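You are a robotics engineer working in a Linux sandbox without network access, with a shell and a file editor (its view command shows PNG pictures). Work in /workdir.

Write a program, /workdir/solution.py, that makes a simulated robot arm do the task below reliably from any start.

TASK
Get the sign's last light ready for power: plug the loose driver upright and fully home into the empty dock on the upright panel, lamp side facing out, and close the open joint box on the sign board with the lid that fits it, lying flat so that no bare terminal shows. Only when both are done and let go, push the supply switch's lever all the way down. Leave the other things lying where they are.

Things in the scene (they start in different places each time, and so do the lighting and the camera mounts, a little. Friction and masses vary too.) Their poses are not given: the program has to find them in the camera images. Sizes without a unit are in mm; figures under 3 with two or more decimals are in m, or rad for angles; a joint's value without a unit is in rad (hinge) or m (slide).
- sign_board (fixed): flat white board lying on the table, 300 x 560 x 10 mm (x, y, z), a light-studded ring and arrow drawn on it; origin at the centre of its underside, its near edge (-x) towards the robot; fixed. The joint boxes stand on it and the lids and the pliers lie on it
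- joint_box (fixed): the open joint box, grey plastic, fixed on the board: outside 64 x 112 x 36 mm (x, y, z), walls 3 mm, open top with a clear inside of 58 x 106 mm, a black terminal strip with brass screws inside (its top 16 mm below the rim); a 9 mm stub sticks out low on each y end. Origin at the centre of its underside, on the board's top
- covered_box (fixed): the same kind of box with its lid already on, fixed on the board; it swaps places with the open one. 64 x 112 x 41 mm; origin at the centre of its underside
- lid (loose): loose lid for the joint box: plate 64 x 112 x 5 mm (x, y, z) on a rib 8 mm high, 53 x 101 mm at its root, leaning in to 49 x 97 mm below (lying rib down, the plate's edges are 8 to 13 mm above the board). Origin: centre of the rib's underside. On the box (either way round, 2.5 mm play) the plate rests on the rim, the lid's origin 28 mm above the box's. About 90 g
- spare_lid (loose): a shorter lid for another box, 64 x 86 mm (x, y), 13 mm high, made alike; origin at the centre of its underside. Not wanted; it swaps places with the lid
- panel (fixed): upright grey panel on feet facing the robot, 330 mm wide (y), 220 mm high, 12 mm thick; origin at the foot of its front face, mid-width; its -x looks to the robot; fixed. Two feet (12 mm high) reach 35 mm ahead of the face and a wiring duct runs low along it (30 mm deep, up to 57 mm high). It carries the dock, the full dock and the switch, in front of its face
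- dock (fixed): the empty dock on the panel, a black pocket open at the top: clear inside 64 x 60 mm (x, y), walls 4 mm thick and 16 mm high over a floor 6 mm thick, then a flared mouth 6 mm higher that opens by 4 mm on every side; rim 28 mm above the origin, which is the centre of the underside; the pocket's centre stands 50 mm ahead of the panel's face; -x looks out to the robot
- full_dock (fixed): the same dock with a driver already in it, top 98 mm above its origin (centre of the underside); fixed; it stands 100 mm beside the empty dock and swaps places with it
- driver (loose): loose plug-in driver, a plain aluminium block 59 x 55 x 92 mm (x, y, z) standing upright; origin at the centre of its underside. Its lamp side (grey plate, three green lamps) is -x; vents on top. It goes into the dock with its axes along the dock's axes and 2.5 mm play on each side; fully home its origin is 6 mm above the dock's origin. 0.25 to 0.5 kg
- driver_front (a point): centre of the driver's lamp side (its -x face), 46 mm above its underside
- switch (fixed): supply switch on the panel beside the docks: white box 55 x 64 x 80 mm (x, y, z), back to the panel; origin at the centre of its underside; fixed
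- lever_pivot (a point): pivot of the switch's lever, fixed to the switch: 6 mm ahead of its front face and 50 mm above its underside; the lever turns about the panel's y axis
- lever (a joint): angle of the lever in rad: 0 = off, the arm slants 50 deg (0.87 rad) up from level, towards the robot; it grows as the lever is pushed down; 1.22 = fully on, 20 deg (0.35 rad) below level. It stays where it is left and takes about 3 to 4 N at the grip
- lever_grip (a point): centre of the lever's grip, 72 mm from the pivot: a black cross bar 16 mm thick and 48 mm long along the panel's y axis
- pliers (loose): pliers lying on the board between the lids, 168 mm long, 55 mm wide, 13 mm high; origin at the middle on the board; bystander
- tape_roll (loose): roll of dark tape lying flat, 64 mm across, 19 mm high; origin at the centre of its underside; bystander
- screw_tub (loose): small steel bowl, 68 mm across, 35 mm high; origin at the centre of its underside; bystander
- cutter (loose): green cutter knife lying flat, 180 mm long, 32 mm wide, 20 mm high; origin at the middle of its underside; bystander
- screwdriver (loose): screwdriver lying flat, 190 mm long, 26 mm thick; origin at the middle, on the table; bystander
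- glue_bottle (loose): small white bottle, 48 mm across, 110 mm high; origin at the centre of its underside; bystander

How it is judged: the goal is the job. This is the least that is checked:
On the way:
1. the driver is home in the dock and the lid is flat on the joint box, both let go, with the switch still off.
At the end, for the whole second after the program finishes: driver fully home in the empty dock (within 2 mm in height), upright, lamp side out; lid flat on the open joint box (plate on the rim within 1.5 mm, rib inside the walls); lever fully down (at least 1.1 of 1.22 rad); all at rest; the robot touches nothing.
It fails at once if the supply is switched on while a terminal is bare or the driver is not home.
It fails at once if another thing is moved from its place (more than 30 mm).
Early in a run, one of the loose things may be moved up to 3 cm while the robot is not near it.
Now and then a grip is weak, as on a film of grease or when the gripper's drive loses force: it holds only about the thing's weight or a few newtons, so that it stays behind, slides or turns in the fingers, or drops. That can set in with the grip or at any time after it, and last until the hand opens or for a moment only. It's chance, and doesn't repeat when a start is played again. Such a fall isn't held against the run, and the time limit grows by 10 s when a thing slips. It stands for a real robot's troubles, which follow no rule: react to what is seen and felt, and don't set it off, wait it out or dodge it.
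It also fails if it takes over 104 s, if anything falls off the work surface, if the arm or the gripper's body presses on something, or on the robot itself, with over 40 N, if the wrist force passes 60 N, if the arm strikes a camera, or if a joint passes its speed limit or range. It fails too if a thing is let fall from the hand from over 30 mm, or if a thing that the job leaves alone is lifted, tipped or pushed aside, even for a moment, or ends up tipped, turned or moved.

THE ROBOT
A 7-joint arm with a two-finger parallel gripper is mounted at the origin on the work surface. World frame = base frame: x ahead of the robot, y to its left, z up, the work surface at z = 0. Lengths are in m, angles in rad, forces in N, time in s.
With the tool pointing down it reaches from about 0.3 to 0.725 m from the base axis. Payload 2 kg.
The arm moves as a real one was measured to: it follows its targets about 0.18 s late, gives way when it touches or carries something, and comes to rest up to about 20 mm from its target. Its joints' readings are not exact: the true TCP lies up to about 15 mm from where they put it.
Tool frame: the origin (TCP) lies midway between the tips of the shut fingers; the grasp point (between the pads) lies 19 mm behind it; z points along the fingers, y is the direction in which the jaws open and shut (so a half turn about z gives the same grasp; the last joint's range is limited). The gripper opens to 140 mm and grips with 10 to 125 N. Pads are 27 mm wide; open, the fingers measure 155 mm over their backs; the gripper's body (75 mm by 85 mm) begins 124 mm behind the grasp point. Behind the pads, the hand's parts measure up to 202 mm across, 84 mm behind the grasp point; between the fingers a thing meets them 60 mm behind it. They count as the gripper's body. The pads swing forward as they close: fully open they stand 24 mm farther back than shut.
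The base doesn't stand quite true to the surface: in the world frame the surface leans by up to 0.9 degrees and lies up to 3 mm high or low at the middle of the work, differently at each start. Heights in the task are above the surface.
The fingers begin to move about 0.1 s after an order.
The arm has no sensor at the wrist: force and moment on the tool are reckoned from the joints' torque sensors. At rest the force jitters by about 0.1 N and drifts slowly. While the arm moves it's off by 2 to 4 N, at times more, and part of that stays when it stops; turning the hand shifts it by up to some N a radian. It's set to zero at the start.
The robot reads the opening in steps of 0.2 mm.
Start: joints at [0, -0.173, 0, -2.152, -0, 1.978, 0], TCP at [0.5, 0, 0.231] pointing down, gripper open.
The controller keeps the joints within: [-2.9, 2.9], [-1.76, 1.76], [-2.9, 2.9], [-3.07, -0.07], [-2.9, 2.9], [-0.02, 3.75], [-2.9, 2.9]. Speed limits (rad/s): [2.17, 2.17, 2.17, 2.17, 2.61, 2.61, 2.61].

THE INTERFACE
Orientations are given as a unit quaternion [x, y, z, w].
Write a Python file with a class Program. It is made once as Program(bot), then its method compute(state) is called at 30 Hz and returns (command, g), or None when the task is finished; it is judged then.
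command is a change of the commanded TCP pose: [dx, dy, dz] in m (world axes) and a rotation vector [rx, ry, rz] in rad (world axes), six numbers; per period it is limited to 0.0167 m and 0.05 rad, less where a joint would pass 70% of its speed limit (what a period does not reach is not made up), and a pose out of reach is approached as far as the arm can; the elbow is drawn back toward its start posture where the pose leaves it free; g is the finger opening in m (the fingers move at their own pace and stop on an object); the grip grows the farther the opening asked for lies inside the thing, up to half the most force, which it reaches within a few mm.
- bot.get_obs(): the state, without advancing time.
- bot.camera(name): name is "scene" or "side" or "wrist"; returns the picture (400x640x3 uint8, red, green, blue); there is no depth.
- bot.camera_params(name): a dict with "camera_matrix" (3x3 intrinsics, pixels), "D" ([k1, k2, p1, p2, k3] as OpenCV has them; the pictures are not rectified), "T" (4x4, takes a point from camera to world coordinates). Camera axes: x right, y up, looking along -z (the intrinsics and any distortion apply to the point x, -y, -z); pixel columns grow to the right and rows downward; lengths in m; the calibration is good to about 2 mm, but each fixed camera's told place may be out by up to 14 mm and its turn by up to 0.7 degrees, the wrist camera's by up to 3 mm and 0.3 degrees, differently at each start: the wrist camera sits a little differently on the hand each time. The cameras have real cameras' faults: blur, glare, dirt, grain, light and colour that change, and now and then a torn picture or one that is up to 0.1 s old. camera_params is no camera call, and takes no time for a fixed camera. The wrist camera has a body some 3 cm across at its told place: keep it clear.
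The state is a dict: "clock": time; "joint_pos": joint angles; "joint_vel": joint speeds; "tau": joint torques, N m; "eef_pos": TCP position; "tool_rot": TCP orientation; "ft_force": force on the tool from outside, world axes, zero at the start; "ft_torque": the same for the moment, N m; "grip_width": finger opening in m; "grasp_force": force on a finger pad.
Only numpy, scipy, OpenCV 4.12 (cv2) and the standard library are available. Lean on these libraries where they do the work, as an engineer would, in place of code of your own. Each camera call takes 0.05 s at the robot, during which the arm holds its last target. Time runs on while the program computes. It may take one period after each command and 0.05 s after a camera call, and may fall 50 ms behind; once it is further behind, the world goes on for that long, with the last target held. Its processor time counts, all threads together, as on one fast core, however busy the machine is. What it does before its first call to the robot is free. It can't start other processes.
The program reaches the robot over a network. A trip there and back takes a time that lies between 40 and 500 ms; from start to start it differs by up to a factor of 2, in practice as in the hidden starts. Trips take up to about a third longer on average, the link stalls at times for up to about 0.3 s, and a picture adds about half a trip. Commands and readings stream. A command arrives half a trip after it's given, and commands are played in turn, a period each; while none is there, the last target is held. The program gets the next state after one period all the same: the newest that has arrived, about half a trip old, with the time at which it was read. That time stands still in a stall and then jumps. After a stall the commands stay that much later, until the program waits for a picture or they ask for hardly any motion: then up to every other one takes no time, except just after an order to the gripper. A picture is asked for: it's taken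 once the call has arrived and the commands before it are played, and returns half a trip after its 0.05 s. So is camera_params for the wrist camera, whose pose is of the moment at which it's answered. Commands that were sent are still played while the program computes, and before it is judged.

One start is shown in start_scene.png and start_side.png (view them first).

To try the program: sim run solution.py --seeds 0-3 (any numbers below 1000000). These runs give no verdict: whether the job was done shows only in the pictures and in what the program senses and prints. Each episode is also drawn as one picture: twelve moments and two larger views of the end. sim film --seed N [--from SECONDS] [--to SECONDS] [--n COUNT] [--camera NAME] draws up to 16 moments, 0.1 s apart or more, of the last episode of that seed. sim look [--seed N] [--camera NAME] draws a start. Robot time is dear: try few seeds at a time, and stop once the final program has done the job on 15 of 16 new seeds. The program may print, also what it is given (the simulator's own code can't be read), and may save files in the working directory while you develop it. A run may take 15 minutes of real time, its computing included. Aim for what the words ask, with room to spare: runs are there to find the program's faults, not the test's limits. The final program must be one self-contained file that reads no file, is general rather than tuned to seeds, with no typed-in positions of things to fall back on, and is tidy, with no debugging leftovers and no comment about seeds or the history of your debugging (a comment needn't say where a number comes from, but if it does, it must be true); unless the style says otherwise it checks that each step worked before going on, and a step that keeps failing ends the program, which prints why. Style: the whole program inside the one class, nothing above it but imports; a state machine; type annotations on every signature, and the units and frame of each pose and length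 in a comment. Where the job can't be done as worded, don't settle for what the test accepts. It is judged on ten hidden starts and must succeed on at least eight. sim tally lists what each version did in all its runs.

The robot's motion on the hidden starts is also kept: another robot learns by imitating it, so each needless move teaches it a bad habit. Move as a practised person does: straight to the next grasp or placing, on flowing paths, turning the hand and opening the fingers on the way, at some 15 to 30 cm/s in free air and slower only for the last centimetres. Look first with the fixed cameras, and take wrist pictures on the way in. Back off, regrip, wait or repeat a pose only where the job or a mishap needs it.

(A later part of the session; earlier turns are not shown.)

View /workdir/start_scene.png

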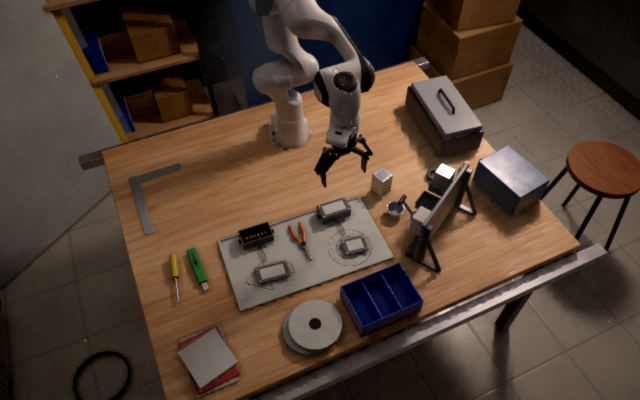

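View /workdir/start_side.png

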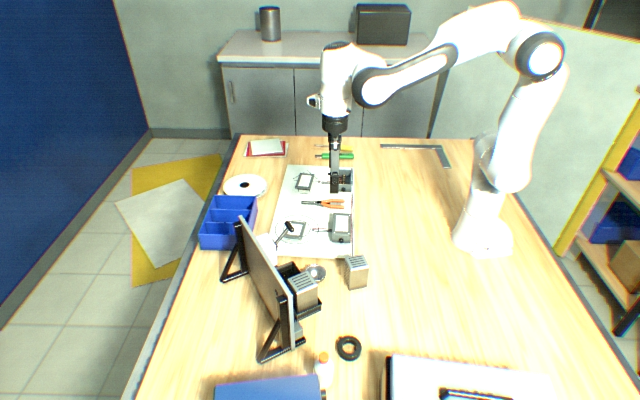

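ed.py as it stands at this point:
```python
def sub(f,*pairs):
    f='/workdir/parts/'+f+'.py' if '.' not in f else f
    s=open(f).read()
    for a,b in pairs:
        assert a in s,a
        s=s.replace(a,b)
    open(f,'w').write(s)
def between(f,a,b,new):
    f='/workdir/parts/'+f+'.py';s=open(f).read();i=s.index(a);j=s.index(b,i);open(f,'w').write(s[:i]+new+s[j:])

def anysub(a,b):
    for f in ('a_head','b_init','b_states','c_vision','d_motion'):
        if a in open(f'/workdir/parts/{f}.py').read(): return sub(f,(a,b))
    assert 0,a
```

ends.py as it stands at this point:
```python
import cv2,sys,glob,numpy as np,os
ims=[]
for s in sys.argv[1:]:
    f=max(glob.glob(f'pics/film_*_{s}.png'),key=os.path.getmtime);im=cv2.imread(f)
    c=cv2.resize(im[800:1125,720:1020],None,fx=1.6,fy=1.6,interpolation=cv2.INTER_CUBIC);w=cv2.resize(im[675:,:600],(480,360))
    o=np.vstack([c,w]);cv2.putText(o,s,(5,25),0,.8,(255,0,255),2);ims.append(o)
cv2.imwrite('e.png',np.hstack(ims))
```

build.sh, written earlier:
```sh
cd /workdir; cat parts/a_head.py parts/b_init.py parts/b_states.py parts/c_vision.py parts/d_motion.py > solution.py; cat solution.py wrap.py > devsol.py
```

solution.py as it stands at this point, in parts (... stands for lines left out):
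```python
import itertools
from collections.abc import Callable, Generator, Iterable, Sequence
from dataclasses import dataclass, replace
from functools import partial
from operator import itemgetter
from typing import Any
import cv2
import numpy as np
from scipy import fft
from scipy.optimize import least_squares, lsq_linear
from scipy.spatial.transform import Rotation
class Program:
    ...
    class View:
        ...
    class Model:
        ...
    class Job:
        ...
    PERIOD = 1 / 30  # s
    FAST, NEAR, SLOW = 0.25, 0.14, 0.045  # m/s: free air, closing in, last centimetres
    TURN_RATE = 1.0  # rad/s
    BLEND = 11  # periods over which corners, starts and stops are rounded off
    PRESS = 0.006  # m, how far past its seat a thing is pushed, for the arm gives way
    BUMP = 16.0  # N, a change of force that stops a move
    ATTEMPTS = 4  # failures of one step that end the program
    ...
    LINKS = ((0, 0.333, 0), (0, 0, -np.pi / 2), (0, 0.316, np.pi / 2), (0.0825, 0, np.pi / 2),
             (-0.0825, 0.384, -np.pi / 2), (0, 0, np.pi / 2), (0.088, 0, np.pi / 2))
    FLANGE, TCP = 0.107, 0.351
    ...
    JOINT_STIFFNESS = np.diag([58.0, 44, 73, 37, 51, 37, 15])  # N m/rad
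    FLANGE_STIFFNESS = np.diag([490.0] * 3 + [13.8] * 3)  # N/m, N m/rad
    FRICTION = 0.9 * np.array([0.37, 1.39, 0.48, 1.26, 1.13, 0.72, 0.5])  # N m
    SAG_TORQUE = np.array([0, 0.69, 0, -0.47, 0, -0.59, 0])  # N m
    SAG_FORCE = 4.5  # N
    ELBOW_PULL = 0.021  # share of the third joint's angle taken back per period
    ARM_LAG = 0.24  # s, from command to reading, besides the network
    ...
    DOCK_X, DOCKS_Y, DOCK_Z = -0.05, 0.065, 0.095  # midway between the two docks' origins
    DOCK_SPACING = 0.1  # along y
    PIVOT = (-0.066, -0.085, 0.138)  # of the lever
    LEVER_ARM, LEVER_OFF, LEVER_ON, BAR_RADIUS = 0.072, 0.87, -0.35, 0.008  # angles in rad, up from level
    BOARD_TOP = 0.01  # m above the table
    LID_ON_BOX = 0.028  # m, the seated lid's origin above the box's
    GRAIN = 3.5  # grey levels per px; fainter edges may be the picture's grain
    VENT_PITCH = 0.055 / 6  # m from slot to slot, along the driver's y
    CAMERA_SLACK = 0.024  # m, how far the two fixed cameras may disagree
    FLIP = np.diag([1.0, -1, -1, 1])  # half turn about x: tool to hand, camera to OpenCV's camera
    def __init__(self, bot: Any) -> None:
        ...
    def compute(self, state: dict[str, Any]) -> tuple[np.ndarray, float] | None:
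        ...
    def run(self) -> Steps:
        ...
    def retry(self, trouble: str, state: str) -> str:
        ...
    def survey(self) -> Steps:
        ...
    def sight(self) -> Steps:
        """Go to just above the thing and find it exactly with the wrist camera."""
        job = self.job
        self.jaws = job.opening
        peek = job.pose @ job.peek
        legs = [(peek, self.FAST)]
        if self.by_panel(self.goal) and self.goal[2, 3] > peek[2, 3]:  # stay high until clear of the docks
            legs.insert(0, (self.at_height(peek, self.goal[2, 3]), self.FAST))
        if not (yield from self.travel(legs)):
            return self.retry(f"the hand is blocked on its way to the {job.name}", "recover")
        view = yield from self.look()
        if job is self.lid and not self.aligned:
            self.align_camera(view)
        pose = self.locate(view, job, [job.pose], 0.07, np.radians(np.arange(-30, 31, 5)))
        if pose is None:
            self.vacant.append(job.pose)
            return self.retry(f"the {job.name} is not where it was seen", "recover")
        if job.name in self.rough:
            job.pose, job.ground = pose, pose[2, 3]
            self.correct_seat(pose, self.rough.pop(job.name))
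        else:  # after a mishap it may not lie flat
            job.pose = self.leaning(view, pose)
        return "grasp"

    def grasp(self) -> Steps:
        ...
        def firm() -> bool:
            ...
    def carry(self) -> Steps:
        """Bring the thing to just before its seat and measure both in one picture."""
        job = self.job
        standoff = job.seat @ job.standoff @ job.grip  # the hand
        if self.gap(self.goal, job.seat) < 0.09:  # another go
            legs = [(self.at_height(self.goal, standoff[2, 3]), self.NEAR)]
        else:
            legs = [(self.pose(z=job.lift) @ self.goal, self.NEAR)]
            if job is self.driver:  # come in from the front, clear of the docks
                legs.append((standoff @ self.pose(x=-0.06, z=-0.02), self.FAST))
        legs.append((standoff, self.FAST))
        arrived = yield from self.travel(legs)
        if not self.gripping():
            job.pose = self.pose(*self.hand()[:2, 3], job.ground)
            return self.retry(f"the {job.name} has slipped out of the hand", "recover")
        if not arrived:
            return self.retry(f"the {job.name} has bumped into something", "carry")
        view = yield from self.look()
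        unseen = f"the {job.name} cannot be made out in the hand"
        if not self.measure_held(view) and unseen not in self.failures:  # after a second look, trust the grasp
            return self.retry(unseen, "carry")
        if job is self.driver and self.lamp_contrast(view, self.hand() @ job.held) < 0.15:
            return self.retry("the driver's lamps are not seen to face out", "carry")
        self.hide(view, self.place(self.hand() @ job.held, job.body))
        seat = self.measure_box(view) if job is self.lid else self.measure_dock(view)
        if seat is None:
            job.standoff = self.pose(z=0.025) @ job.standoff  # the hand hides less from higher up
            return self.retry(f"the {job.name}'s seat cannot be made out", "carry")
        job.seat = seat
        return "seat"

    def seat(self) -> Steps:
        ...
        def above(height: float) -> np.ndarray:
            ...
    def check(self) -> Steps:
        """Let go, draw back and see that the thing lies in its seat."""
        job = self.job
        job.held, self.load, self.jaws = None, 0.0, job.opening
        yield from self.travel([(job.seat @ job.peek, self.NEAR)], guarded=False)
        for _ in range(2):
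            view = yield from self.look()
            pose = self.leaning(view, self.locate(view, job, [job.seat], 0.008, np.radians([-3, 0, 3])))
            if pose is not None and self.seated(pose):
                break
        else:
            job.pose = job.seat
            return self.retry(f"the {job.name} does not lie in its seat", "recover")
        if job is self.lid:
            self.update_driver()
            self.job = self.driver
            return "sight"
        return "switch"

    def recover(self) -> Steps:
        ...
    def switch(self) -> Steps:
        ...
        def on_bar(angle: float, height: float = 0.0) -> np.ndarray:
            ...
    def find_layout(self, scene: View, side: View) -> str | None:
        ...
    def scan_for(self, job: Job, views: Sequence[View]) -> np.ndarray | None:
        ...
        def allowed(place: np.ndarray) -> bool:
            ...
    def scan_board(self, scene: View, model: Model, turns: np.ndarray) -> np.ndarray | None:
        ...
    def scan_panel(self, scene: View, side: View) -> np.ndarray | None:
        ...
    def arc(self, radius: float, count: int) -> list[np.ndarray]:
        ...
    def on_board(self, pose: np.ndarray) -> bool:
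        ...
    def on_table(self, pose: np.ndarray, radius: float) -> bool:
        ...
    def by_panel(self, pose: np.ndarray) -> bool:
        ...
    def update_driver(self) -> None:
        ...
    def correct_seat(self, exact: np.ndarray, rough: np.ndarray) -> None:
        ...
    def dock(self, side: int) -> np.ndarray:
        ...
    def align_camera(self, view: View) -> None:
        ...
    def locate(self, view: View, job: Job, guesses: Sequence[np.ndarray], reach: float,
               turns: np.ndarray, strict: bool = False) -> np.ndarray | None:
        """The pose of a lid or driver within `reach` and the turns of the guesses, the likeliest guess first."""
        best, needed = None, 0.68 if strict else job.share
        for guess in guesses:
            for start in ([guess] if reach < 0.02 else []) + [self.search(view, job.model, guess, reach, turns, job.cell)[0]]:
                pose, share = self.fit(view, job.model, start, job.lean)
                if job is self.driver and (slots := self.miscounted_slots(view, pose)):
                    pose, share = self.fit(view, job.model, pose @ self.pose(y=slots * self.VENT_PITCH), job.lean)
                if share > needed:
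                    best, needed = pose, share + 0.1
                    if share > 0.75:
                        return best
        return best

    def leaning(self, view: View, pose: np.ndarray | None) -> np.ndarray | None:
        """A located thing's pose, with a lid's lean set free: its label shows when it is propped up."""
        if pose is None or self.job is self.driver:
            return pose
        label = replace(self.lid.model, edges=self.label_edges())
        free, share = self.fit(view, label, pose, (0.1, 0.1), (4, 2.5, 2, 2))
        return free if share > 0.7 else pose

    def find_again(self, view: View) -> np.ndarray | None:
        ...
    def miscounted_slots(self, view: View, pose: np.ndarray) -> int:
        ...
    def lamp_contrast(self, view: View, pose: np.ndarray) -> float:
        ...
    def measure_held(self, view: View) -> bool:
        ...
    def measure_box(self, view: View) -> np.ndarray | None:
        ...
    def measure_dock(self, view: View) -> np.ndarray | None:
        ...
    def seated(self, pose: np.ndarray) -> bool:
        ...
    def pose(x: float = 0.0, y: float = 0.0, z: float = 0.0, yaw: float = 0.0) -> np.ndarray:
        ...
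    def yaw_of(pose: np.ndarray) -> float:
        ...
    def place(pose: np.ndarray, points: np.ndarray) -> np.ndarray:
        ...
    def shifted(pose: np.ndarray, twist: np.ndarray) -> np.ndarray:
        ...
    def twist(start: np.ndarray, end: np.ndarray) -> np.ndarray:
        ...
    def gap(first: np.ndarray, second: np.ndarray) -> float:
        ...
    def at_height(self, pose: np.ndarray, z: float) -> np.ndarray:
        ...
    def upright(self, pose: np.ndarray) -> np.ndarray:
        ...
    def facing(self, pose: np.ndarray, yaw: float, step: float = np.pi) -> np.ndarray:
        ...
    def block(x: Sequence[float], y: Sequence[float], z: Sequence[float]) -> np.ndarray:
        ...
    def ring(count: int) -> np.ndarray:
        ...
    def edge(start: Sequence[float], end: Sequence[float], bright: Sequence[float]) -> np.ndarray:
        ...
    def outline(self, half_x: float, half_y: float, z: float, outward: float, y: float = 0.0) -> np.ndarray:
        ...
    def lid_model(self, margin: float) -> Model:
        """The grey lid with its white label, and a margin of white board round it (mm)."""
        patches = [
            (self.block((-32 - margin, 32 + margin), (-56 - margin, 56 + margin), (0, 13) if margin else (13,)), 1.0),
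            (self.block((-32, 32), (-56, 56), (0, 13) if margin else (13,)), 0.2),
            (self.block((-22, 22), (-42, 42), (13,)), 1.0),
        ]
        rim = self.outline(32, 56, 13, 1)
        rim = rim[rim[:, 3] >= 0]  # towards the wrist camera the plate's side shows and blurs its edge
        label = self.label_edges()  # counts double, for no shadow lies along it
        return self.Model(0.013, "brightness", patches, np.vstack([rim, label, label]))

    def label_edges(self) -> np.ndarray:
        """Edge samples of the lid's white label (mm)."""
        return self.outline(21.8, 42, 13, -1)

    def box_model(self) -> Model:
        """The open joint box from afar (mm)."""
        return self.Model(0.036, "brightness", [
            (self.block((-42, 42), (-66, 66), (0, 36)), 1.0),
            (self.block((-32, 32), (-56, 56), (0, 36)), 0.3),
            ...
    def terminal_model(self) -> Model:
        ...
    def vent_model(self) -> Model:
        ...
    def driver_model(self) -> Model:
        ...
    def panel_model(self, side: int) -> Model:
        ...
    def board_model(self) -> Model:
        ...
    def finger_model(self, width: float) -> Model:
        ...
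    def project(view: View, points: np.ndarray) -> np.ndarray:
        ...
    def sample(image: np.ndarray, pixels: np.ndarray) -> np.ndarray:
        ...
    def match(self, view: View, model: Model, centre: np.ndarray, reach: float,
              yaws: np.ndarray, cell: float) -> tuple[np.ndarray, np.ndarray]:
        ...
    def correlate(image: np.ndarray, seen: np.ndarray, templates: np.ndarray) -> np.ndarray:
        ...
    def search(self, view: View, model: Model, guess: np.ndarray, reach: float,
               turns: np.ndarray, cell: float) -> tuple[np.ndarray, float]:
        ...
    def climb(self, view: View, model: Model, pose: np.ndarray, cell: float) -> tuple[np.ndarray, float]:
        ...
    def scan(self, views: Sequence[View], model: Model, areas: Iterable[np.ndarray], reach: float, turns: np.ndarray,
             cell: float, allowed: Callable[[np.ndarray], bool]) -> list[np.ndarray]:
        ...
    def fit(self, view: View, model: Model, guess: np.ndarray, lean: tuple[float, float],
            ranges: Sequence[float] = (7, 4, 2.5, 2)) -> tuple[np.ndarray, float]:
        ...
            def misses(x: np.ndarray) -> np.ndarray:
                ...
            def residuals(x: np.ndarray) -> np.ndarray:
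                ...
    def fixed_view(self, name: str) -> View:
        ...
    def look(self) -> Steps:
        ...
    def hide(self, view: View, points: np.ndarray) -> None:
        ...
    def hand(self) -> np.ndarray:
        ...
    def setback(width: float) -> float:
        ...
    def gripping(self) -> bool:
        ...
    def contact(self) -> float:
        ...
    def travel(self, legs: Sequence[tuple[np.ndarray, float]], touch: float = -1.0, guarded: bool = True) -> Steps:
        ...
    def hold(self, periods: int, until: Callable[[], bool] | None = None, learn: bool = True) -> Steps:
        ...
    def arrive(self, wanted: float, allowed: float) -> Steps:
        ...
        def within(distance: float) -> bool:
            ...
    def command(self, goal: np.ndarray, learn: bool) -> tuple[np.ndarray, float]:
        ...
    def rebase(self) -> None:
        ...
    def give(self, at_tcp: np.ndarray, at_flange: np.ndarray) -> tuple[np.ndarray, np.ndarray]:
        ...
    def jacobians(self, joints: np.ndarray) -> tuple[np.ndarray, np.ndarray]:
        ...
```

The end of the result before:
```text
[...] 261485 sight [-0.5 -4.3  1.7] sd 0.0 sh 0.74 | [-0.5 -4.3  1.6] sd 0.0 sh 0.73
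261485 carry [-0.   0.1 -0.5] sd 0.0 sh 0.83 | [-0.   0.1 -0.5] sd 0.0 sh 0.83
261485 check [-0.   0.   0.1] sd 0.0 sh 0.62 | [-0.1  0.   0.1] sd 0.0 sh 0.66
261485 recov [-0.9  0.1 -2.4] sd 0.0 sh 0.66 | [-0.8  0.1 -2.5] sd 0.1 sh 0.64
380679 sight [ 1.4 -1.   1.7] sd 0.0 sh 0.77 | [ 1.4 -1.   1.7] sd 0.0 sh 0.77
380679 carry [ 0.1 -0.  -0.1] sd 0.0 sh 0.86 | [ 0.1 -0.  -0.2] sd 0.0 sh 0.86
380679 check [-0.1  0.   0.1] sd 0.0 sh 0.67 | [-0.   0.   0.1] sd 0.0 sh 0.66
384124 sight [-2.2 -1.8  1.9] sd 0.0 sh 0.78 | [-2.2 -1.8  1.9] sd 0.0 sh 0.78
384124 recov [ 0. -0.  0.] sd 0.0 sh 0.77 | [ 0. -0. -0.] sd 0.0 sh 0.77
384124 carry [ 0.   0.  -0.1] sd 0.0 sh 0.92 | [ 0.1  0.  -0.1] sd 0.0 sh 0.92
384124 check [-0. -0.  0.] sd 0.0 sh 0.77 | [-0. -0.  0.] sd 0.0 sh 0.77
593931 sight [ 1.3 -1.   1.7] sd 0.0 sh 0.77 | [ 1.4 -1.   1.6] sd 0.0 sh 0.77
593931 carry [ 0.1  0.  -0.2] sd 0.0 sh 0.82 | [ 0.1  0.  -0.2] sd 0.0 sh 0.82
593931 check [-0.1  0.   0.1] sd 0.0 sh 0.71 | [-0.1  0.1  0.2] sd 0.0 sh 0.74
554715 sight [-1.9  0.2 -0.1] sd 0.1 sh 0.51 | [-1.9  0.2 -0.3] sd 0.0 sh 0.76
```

```bash
cd /workdir && cat > e12.py <<'E'
from ed import *
anysub('''                pose, share = self.fit(view, job.model, start, job.lean)
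                if job is self.driver and (slots := self.miscounted_slots(view, pose)):
                    pose, share = self.fit(view, job.model, pose @ self.pose(y=slots * self.VENT_PITCH), job.lean)
''','''                pose, share = self.refine(view, job, start)
''')
anysub('''    def leaning(''','''    def refine(self, view: View, job: Job, start: np.ndarray) -> tuple[np.ndarray, float]:
        """Fit the lid's or the driver's edges from a nearby pose; returns the pose and the share found."""
        if job is self.lid:  # the label first, for shadows along the rim would mislead a wide search
            pose, _ = self.fit(view, self.label_model(), start, job.lean, (7, 4, 2.5))
            return self.fit(view, job.model, pose, job.lean, (2.5, 2, 2))
        pose, share = self.fit(view, job.model, start, job.lean)
        slots = self.miscounted_slots(view, pose)
        return self.fit(view, job.model, pose @ self.pose(y=slots * self.VENT_PITCH), job.lean) if slots else (pose, share)

    def leaning(''')
anysub('''        label = replace(self.lid.model, edges=self.label_edges())
        free, share = self.fit(view, label, pose,''','''        free, share = self.fit(view, self.label_model(), pose,''')
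anysub("label = self.label_edges()  #","label = self.label_model().edges  #")
anysub('''    def label_edges(self) -> np.ndarray:
        """Edge samples of the lid's white label (mm)."""
        return self.outline(21.8, 42, 13, -1)
''','''    def label_model(self) -> Model:
        """The edges of the lid's white label (mm)."""
        return self.Model(0.013, "brightness", [], self.outline(21.8, 42, 13, -1))
''')
anysub('''        view = yield from self.look()
        if job is self.lid and not self.aligned:
            self.align_camera(view)
        pose = self.locate(view, job, [job.pose], 0.07, np.radians(np.arange(-30, 31, 5)))
        if pose is None:
''','''        for _ in range(2):  # a picture may be torn
            view = yield from self.look()
            if job is self.lid and not self.aligned:
                self.align_camera(view)
            pose = self.locate(view, job, [job.pose], 0.07, np.radians(np.arange(-30, 31, 5)))
            if pose is not None:
                break
        else:
''')
anysub('''        for _ in range(2):
            view''','''        for _ in range(2):  # a picture may be torn
            view''')
E
python3 e12.py; sh build.sh; OMP_NUM_THREADS=1 python3 reg2.py | grep -E "data|<<<|NONE" | grep -v "seat:driver 5/5.*dev \[0\.[0-9 ] *0\." | grep -B1 -E "<<<|NONE"; md5sum solution.py;  sim run solution.py --seeds 400-403; python3 ends.py 400 401 402 403
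```

View /workdir/e.png

```text
data/r_156651167.pkl
  held:driver NONE
--
data/r_198314100.pkl
  held:lid NONE
data/r_219768819.pkl
  held:driver 5/5 [ -1.2  -0.  -48.6  26.8  -0.2  -0.4] dev [ 0.5 18.2  1.3  0.2] sh 0.28 <<<<
--
data/r_220017237.pkl
  held:lid 4/5 [-1.9 -0.9  1.6 -1.8  3.5 -0.2] dev [ 5.3  2.8 11.8  0.1] sh 0.39 <<<<
--
data/r_220471582.pkl
  held:lid 4/5 [-2.  -0.   2.1 -1.6  2.8 -0.2] dev [0. 0. 0. 0.] sh 0.31 <<<<
data/r_220890095.pkl
  held:driver 5/5 [  0.1   0.1 -49.1  26.1  -0.2   0.2] dev [0.  9.2 0.  0. ] sh 0.16 <<<<
--
data/r_221261485.pkl
  check:driver 2/5 [  38.1    0.6 -140.5   25.9    0.1    0.1] dev [0.  0.  0.1 0. ] sh 0.10 <<<<
230c2c5c49a1107dab8a23178aa8bd6b  solution.py
seed 400: ran (27.25 s, 0.91 s of it while the program computed)
  peaks (forces smoothed over 0.04 s; joint_speed as a share of its limit): {'wrist_N': 14.53, 'joint_speed': 0.54}
  printed:
    Done: the box is closed, the driver is home and the supply is on.
seed 401: ran (24.47 s, 0.74 s of it while the program computed)
  peaks (forces smoothed over 0.04 s; joint_speed as a share of its limit): {'wrist_N': 14.66, 'joint_speed': 0.46}
  printed:
    Done: the box is closed, the driver is home and the supply is on.
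seed 402: ran (30.34 s, 0.82 s of it while the program computed)
  peaks (forces smoothed over 0.04 s; joint_speed as a share of its limit): {'wrist_N': 17.15, 'joint_speed': 0.51}
  printed:
    4.7 s: the lid has slipped out of the hand (1 of 4)
    Done: the box is closed, the driver is home and the supply is on.
seed 403: ran (26.92 s, 0.38 s of it while the program computed)
  peaks (forces smoothed over 0.04 s; joint_speed as a share of its limit): {'wrist_N': 15.28, 'joint_speed': 0.54}
  printed:
    Done: the box is closed, the driver is home and the supply is on.
seed 400 drawn, picture: /workdir/pics/film_50_400.png
seed 401 drawn, picture: /workdir/pics/film_50_401.png
seed 402 drawn, picture: /workdir/pics/film_50_402.png
seed 403 drawn, picture: /workdir/pics/film_50_403.png
4 run
```

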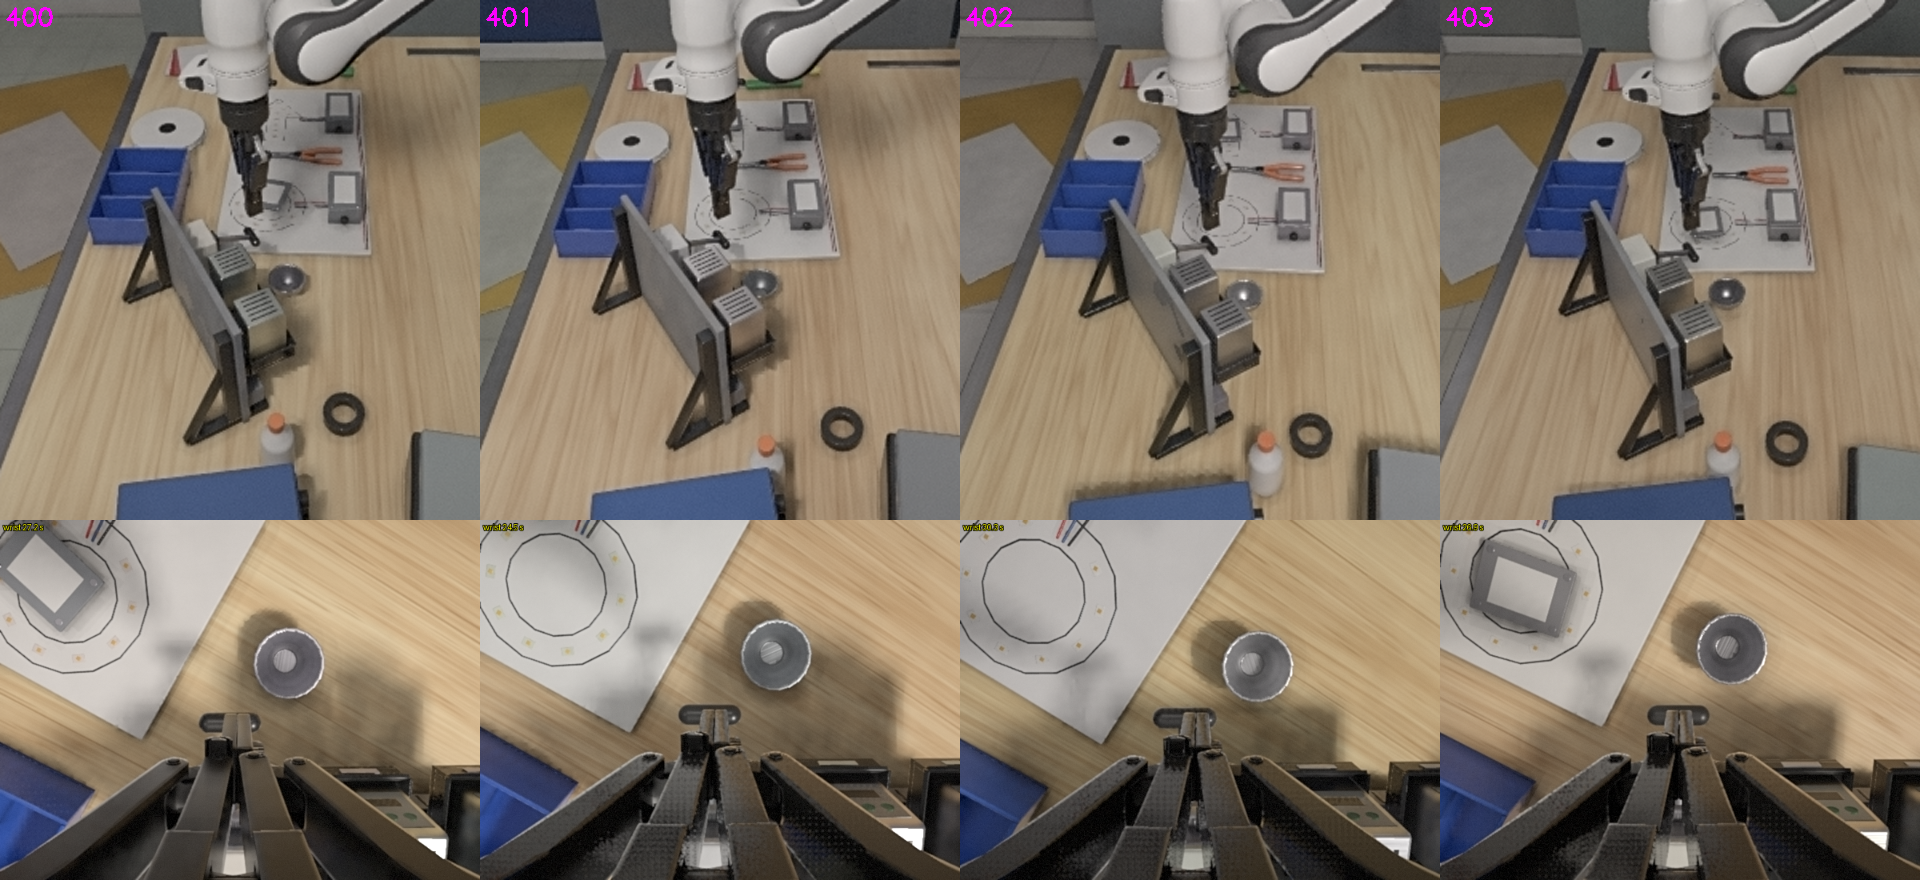

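```bash
cd /workdir && sim run solution.py --seeds 404-409; python3 ends.py 404 405 406 407 408 409; sim tally | tail -2
```

View /workdir/e.png

```text
seed 404: ran (30.29 s, 0.95 s of it while the program computed)
  peaks (forces smoothed over 0.04 s; joint_speed as a share of its limit): {'wrist_N': 12.16, 'joint_speed': 0.54}
  printed:
    14.7 s: the driver has slipped out of the hand (1 of 4)
    Done: the box is closed, the driver is home and the supply is on.
seed 405: ran (26.52 s, 0.4 s of it while the program computed)
  peaks (forces smoothed over 0.04 s; joint_speed as a share of its limit): {'wrist_N': 13.4, 'joint_speed': 0.51}
  printed:
    Done: the box is closed, the driver is home and the supply is on.
seed 406: ran (24.66 s, 0.47 s of it while the program computed)
  peaks (forces smoothed over 0.04 s; joint_speed as a share of its limit): {'wrist_N': 16.0, 'joint_speed': 0.52}
  printed:
    Done: the box is closed, the driver is home and the supply is on.
seed 407: ran (30.59 s, 0.47 s of it while the program computed)
  peaks (forces smoothed over 0.04 s; joint_speed as a share of its limit): {'wrist_N': 14.48, 'joint_speed': 0.54}
  printed:
    5.1 s: the lid has slipped out of the hand (1 of 4)
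    Done: the box is closed, the driver is home and the supply is on.
seed 408: ran (27.49 s, 0.39 s of it while the program computed)
  peaks (forces smoothed over 0.04 s; joint_speed as a share of its limit): {'wrist_N': 12.85, 'joint_speed': 0.5}
  printed:
    Done: the box is closed, the driver is home and the supply is on.
seed 409: ran (27.36 s, 0.3 s of it while the program computed)
  peaks (forces smoothed over 0.04 s; joint_speed as a share of its limit): {'wrist_N': 12.98, 'joint_speed': 0.48}
  printed:
    Done: the box is closed, the driver is home and the supply is on.
seed 404 drawn, picture: /workdir/pics/film_56_404.png
seed 405 drawn, picture: /workdir/pics/film_56_405.png
seed 406 drawn, picture: /workdir/pics/film_56_406.png
seed 407 drawn, picture: /workdir/pics/film_56_407.png
seed 408 drawn, picture: /workdir/pics/film_56_408.png
seed 409 drawn, picture: /workdir/pics/film_56_409.png
6 run
version 21, short.py: 1 runs, on seeds 303; peak wrist force 2 N, highest fall 0 mm, largest shift of a thing to be left alone 0 mm
version 22, solution.py as it stands: 10 runs, on seeds 400-409; peak wrist force 17 N, highest fall 1 mm, largest shift of a thing to be left alone 0 mm
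```

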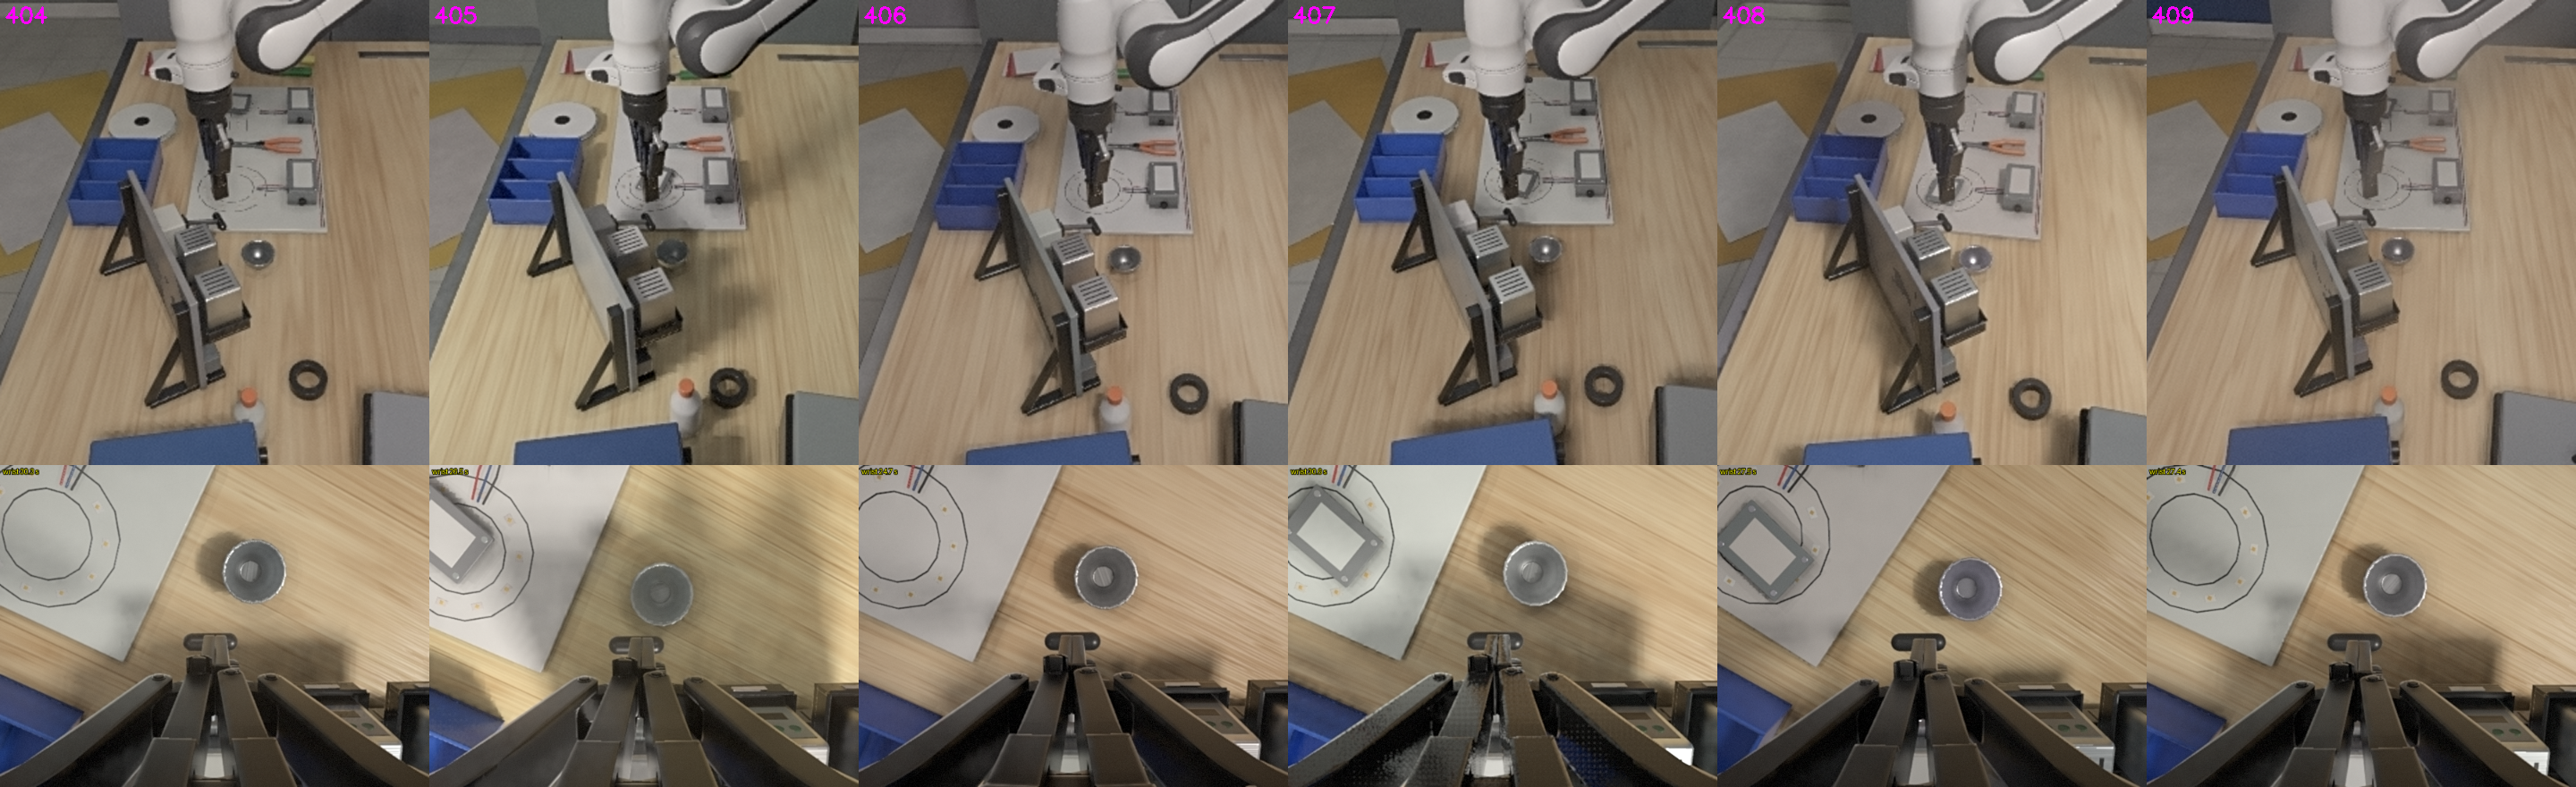

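```bash
cd /workdir && sim run solution.py --seeds 410-415; python3 ends.py 410 411 412 413 414 415; sim tally; md5sum solution.py
```

View /workdir/e.png

```text
seed 410: ran (24.3 s, 0.38 s of it while the program computed)
  peaks (forces smoothed over 0.04 s; joint_speed as a share of its limit): {'wrist_N': 12.69, 'joint_speed': 0.53}
  printed:
    Done: the box is closed, the driver is home and the supply is on.
seed 411: ran (26.45 s, 0.42 s of it while the program computed)
  peaks (forces smoothed over 0.04 s; joint_speed as a share of its limit): {'wrist_N': 16.84, 'joint_speed': 0.47}
  printed:
    Done: the box is closed, the driver is home and the supply is on.
seed 412: ran (28.6 s, 0.41 s of it while the program computed)
  peaks (forces smoothed over 0.04 s; joint_speed as a share of its limit): {'wrist_N': 13.69, 'joint_speed': 0.51}
  printed:
    Done: the box is closed, the driver is home and the supply is on.
seed 413: ran (26.37 s, 0.38 s of it while the program computed)
  peaks (forces smoothed over 0.04 s; joint_speed as a share of its limit): {'wrist_N': 13.29, 'joint_speed': 0.53}
  printed:
    Done: the box is closed, the driver is home and the supply is on.
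seed 414: ran (26.09 s, 0.3 s of it while the program computed)
  peaks (forces smoothed over 0.04 s; joint_speed as a share of its limit): {'wrist_N': 13.18, 'joint_speed': 0.54}
  printed:
    Done: the box is closed, the driver is home and the supply is on.
seed 415: ran (27.92 s, 0.37 s of it while the program computed)
  peaks (forces smoothed over 0.04 s; joint_speed as a share of its limit): {'wrist_N': 13.1, 'joint_speed': 0.56}
  printed:
    Done: the box is closed, the driver is home and the supply is on.
seed 410 drawn, picture: /workdir/pics/film_62_410.png
seed 411 drawn, picture: /workdir/pics/film_62_411.png
seed 412 drawn, picture: /workdir/pics/film_62_412.png
seed 413 drawn, picture: /workdir/pics/film_62_413.png
seed 414 drawn, picture: /workdir/pics/film_62_414.png
seed 415 drawn, picture: /workdir/pics/film_62_415.png
6 run
versions 1-10: 25 runs
version 11, devsol.py: 4 runs, on seeds 9-12; peak wrist force 18 N, highest fall 1 mm, largest shift of a thing to be left alone 0 mm
version 12, fa.py: 1 runs, on seeds 13; peak wrist force 15 N, highest fall 0 mm, largest shift of a thing to be left alone 0 mm
version 13, fb.py: 1 runs, on seeds 14; peak wrist force 12 N, highest fall 92 mm, largest shift of a thing to be left alone 0 mm
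version 14, fa.py: 1 runs, on seeds 15; peak wrist force 6 N, highest fall 0 mm, largest shift of a thing to be left alone 0 mm
version 15, fb.py: 1 runs, on seeds 16; peak wrist force 15 N, highest fall 26 mm, largest shift of a thing to be left alone 0 mm
version 16, fa.py: 1 runs, on seeds 15; peak wrist force 16 N, highest fall 24 mm, largest shift of a thing to be left alone 0 mm
version 17, devsol.py: 2 runs, on seeds 17-18; peak wrist force 15 N, highest fall 2 mm, largest shift of a thing to be left alone 0 mm
version 18, fa.py: 1 runs, on seeds 18; peak wrist force 13 N, highest fall 1 mm, largest shift of a thing to be left alone 0 mm
version 19, solution.py: 4 runs, on seeds 200-203; peak wrist force 18 N, highest fall 1 mm, largest shift of a thing to be left alone 0 mm
version 20, solution.py: 4 runs, on seeds 300-303; peak wrist force 16 N, highest fall 1 mm, largest shift of a thing to be left alone 0 mm
version 21, short.py: 1 runs, on seeds 303; peak wrist force 2 N, highest fall 0 mm, largest shift of a thing to be left alone 0 mm
version 22, solution.py as it stands: 16 runs, on seeds 400-415; peak wrist force 17 N, highest fall 1 mm, largest shift of a thing to be left alone 0 mm
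230c2c5c49a1107dab8a23178aa8bd6b  solution.py
```

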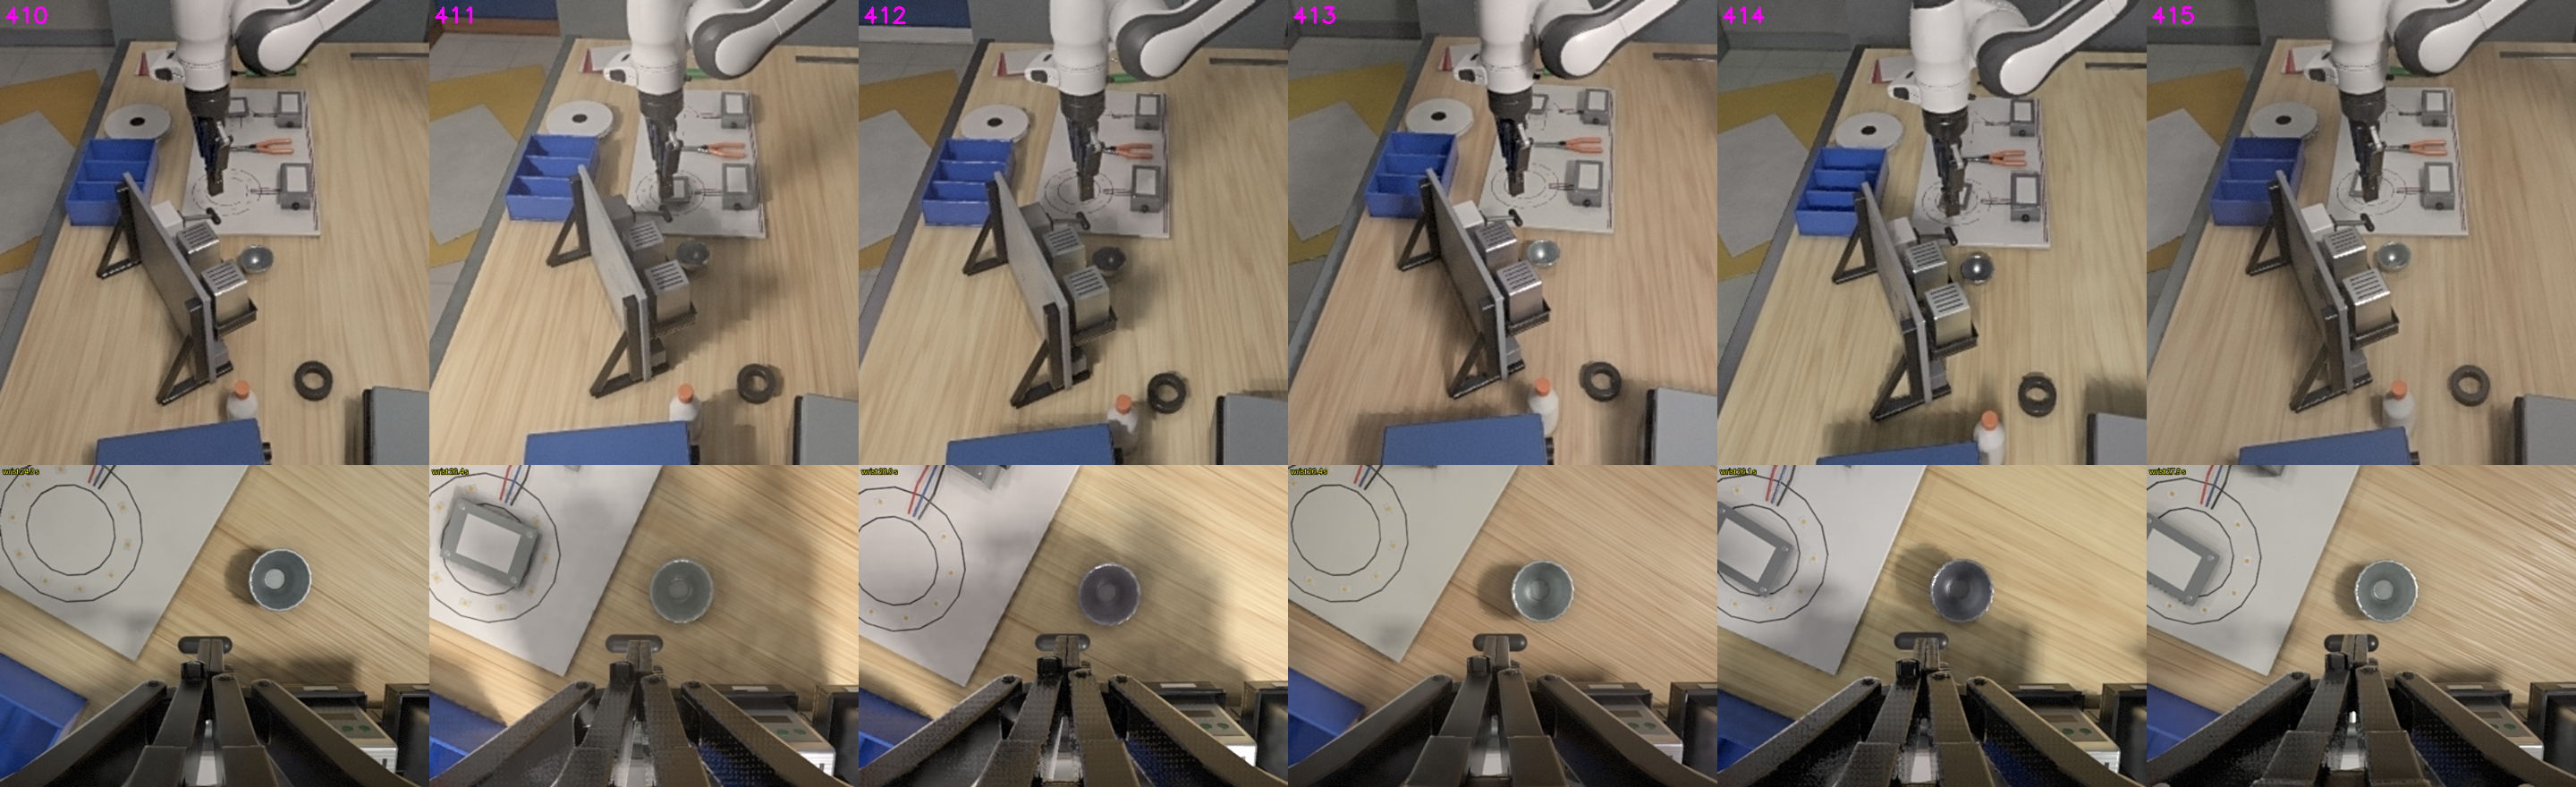

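```bash
cd /workdir && grep -nEi "seed|debug|open\(|pickle|todo|lambda" solution.py; python3 - <<'E'
import ast,re
src=open('solution.py').read();t=ast.parse(src)
print({type(n).__name__ for n in t.body}, len(src.splitlines()),'lines')
for n in ast.walk(t):
    if isinstance(n,ast.FunctionDef) and (n.returns is None or any(a.annotation is None and a.arg!='self' for a in n.args.args)): print('untyped',n.name)
    if isinstance(n,(ast.Import,ast.ImportFrom)):
        for a in n.names:
            if len(re.findall(r'\b'+(a.asname or a.name)+r'\b',src))<2: print('unused',a.name)
E
```

```text
{'ClassDef', 'ImportFrom', 'Import'} 1029 lines
```

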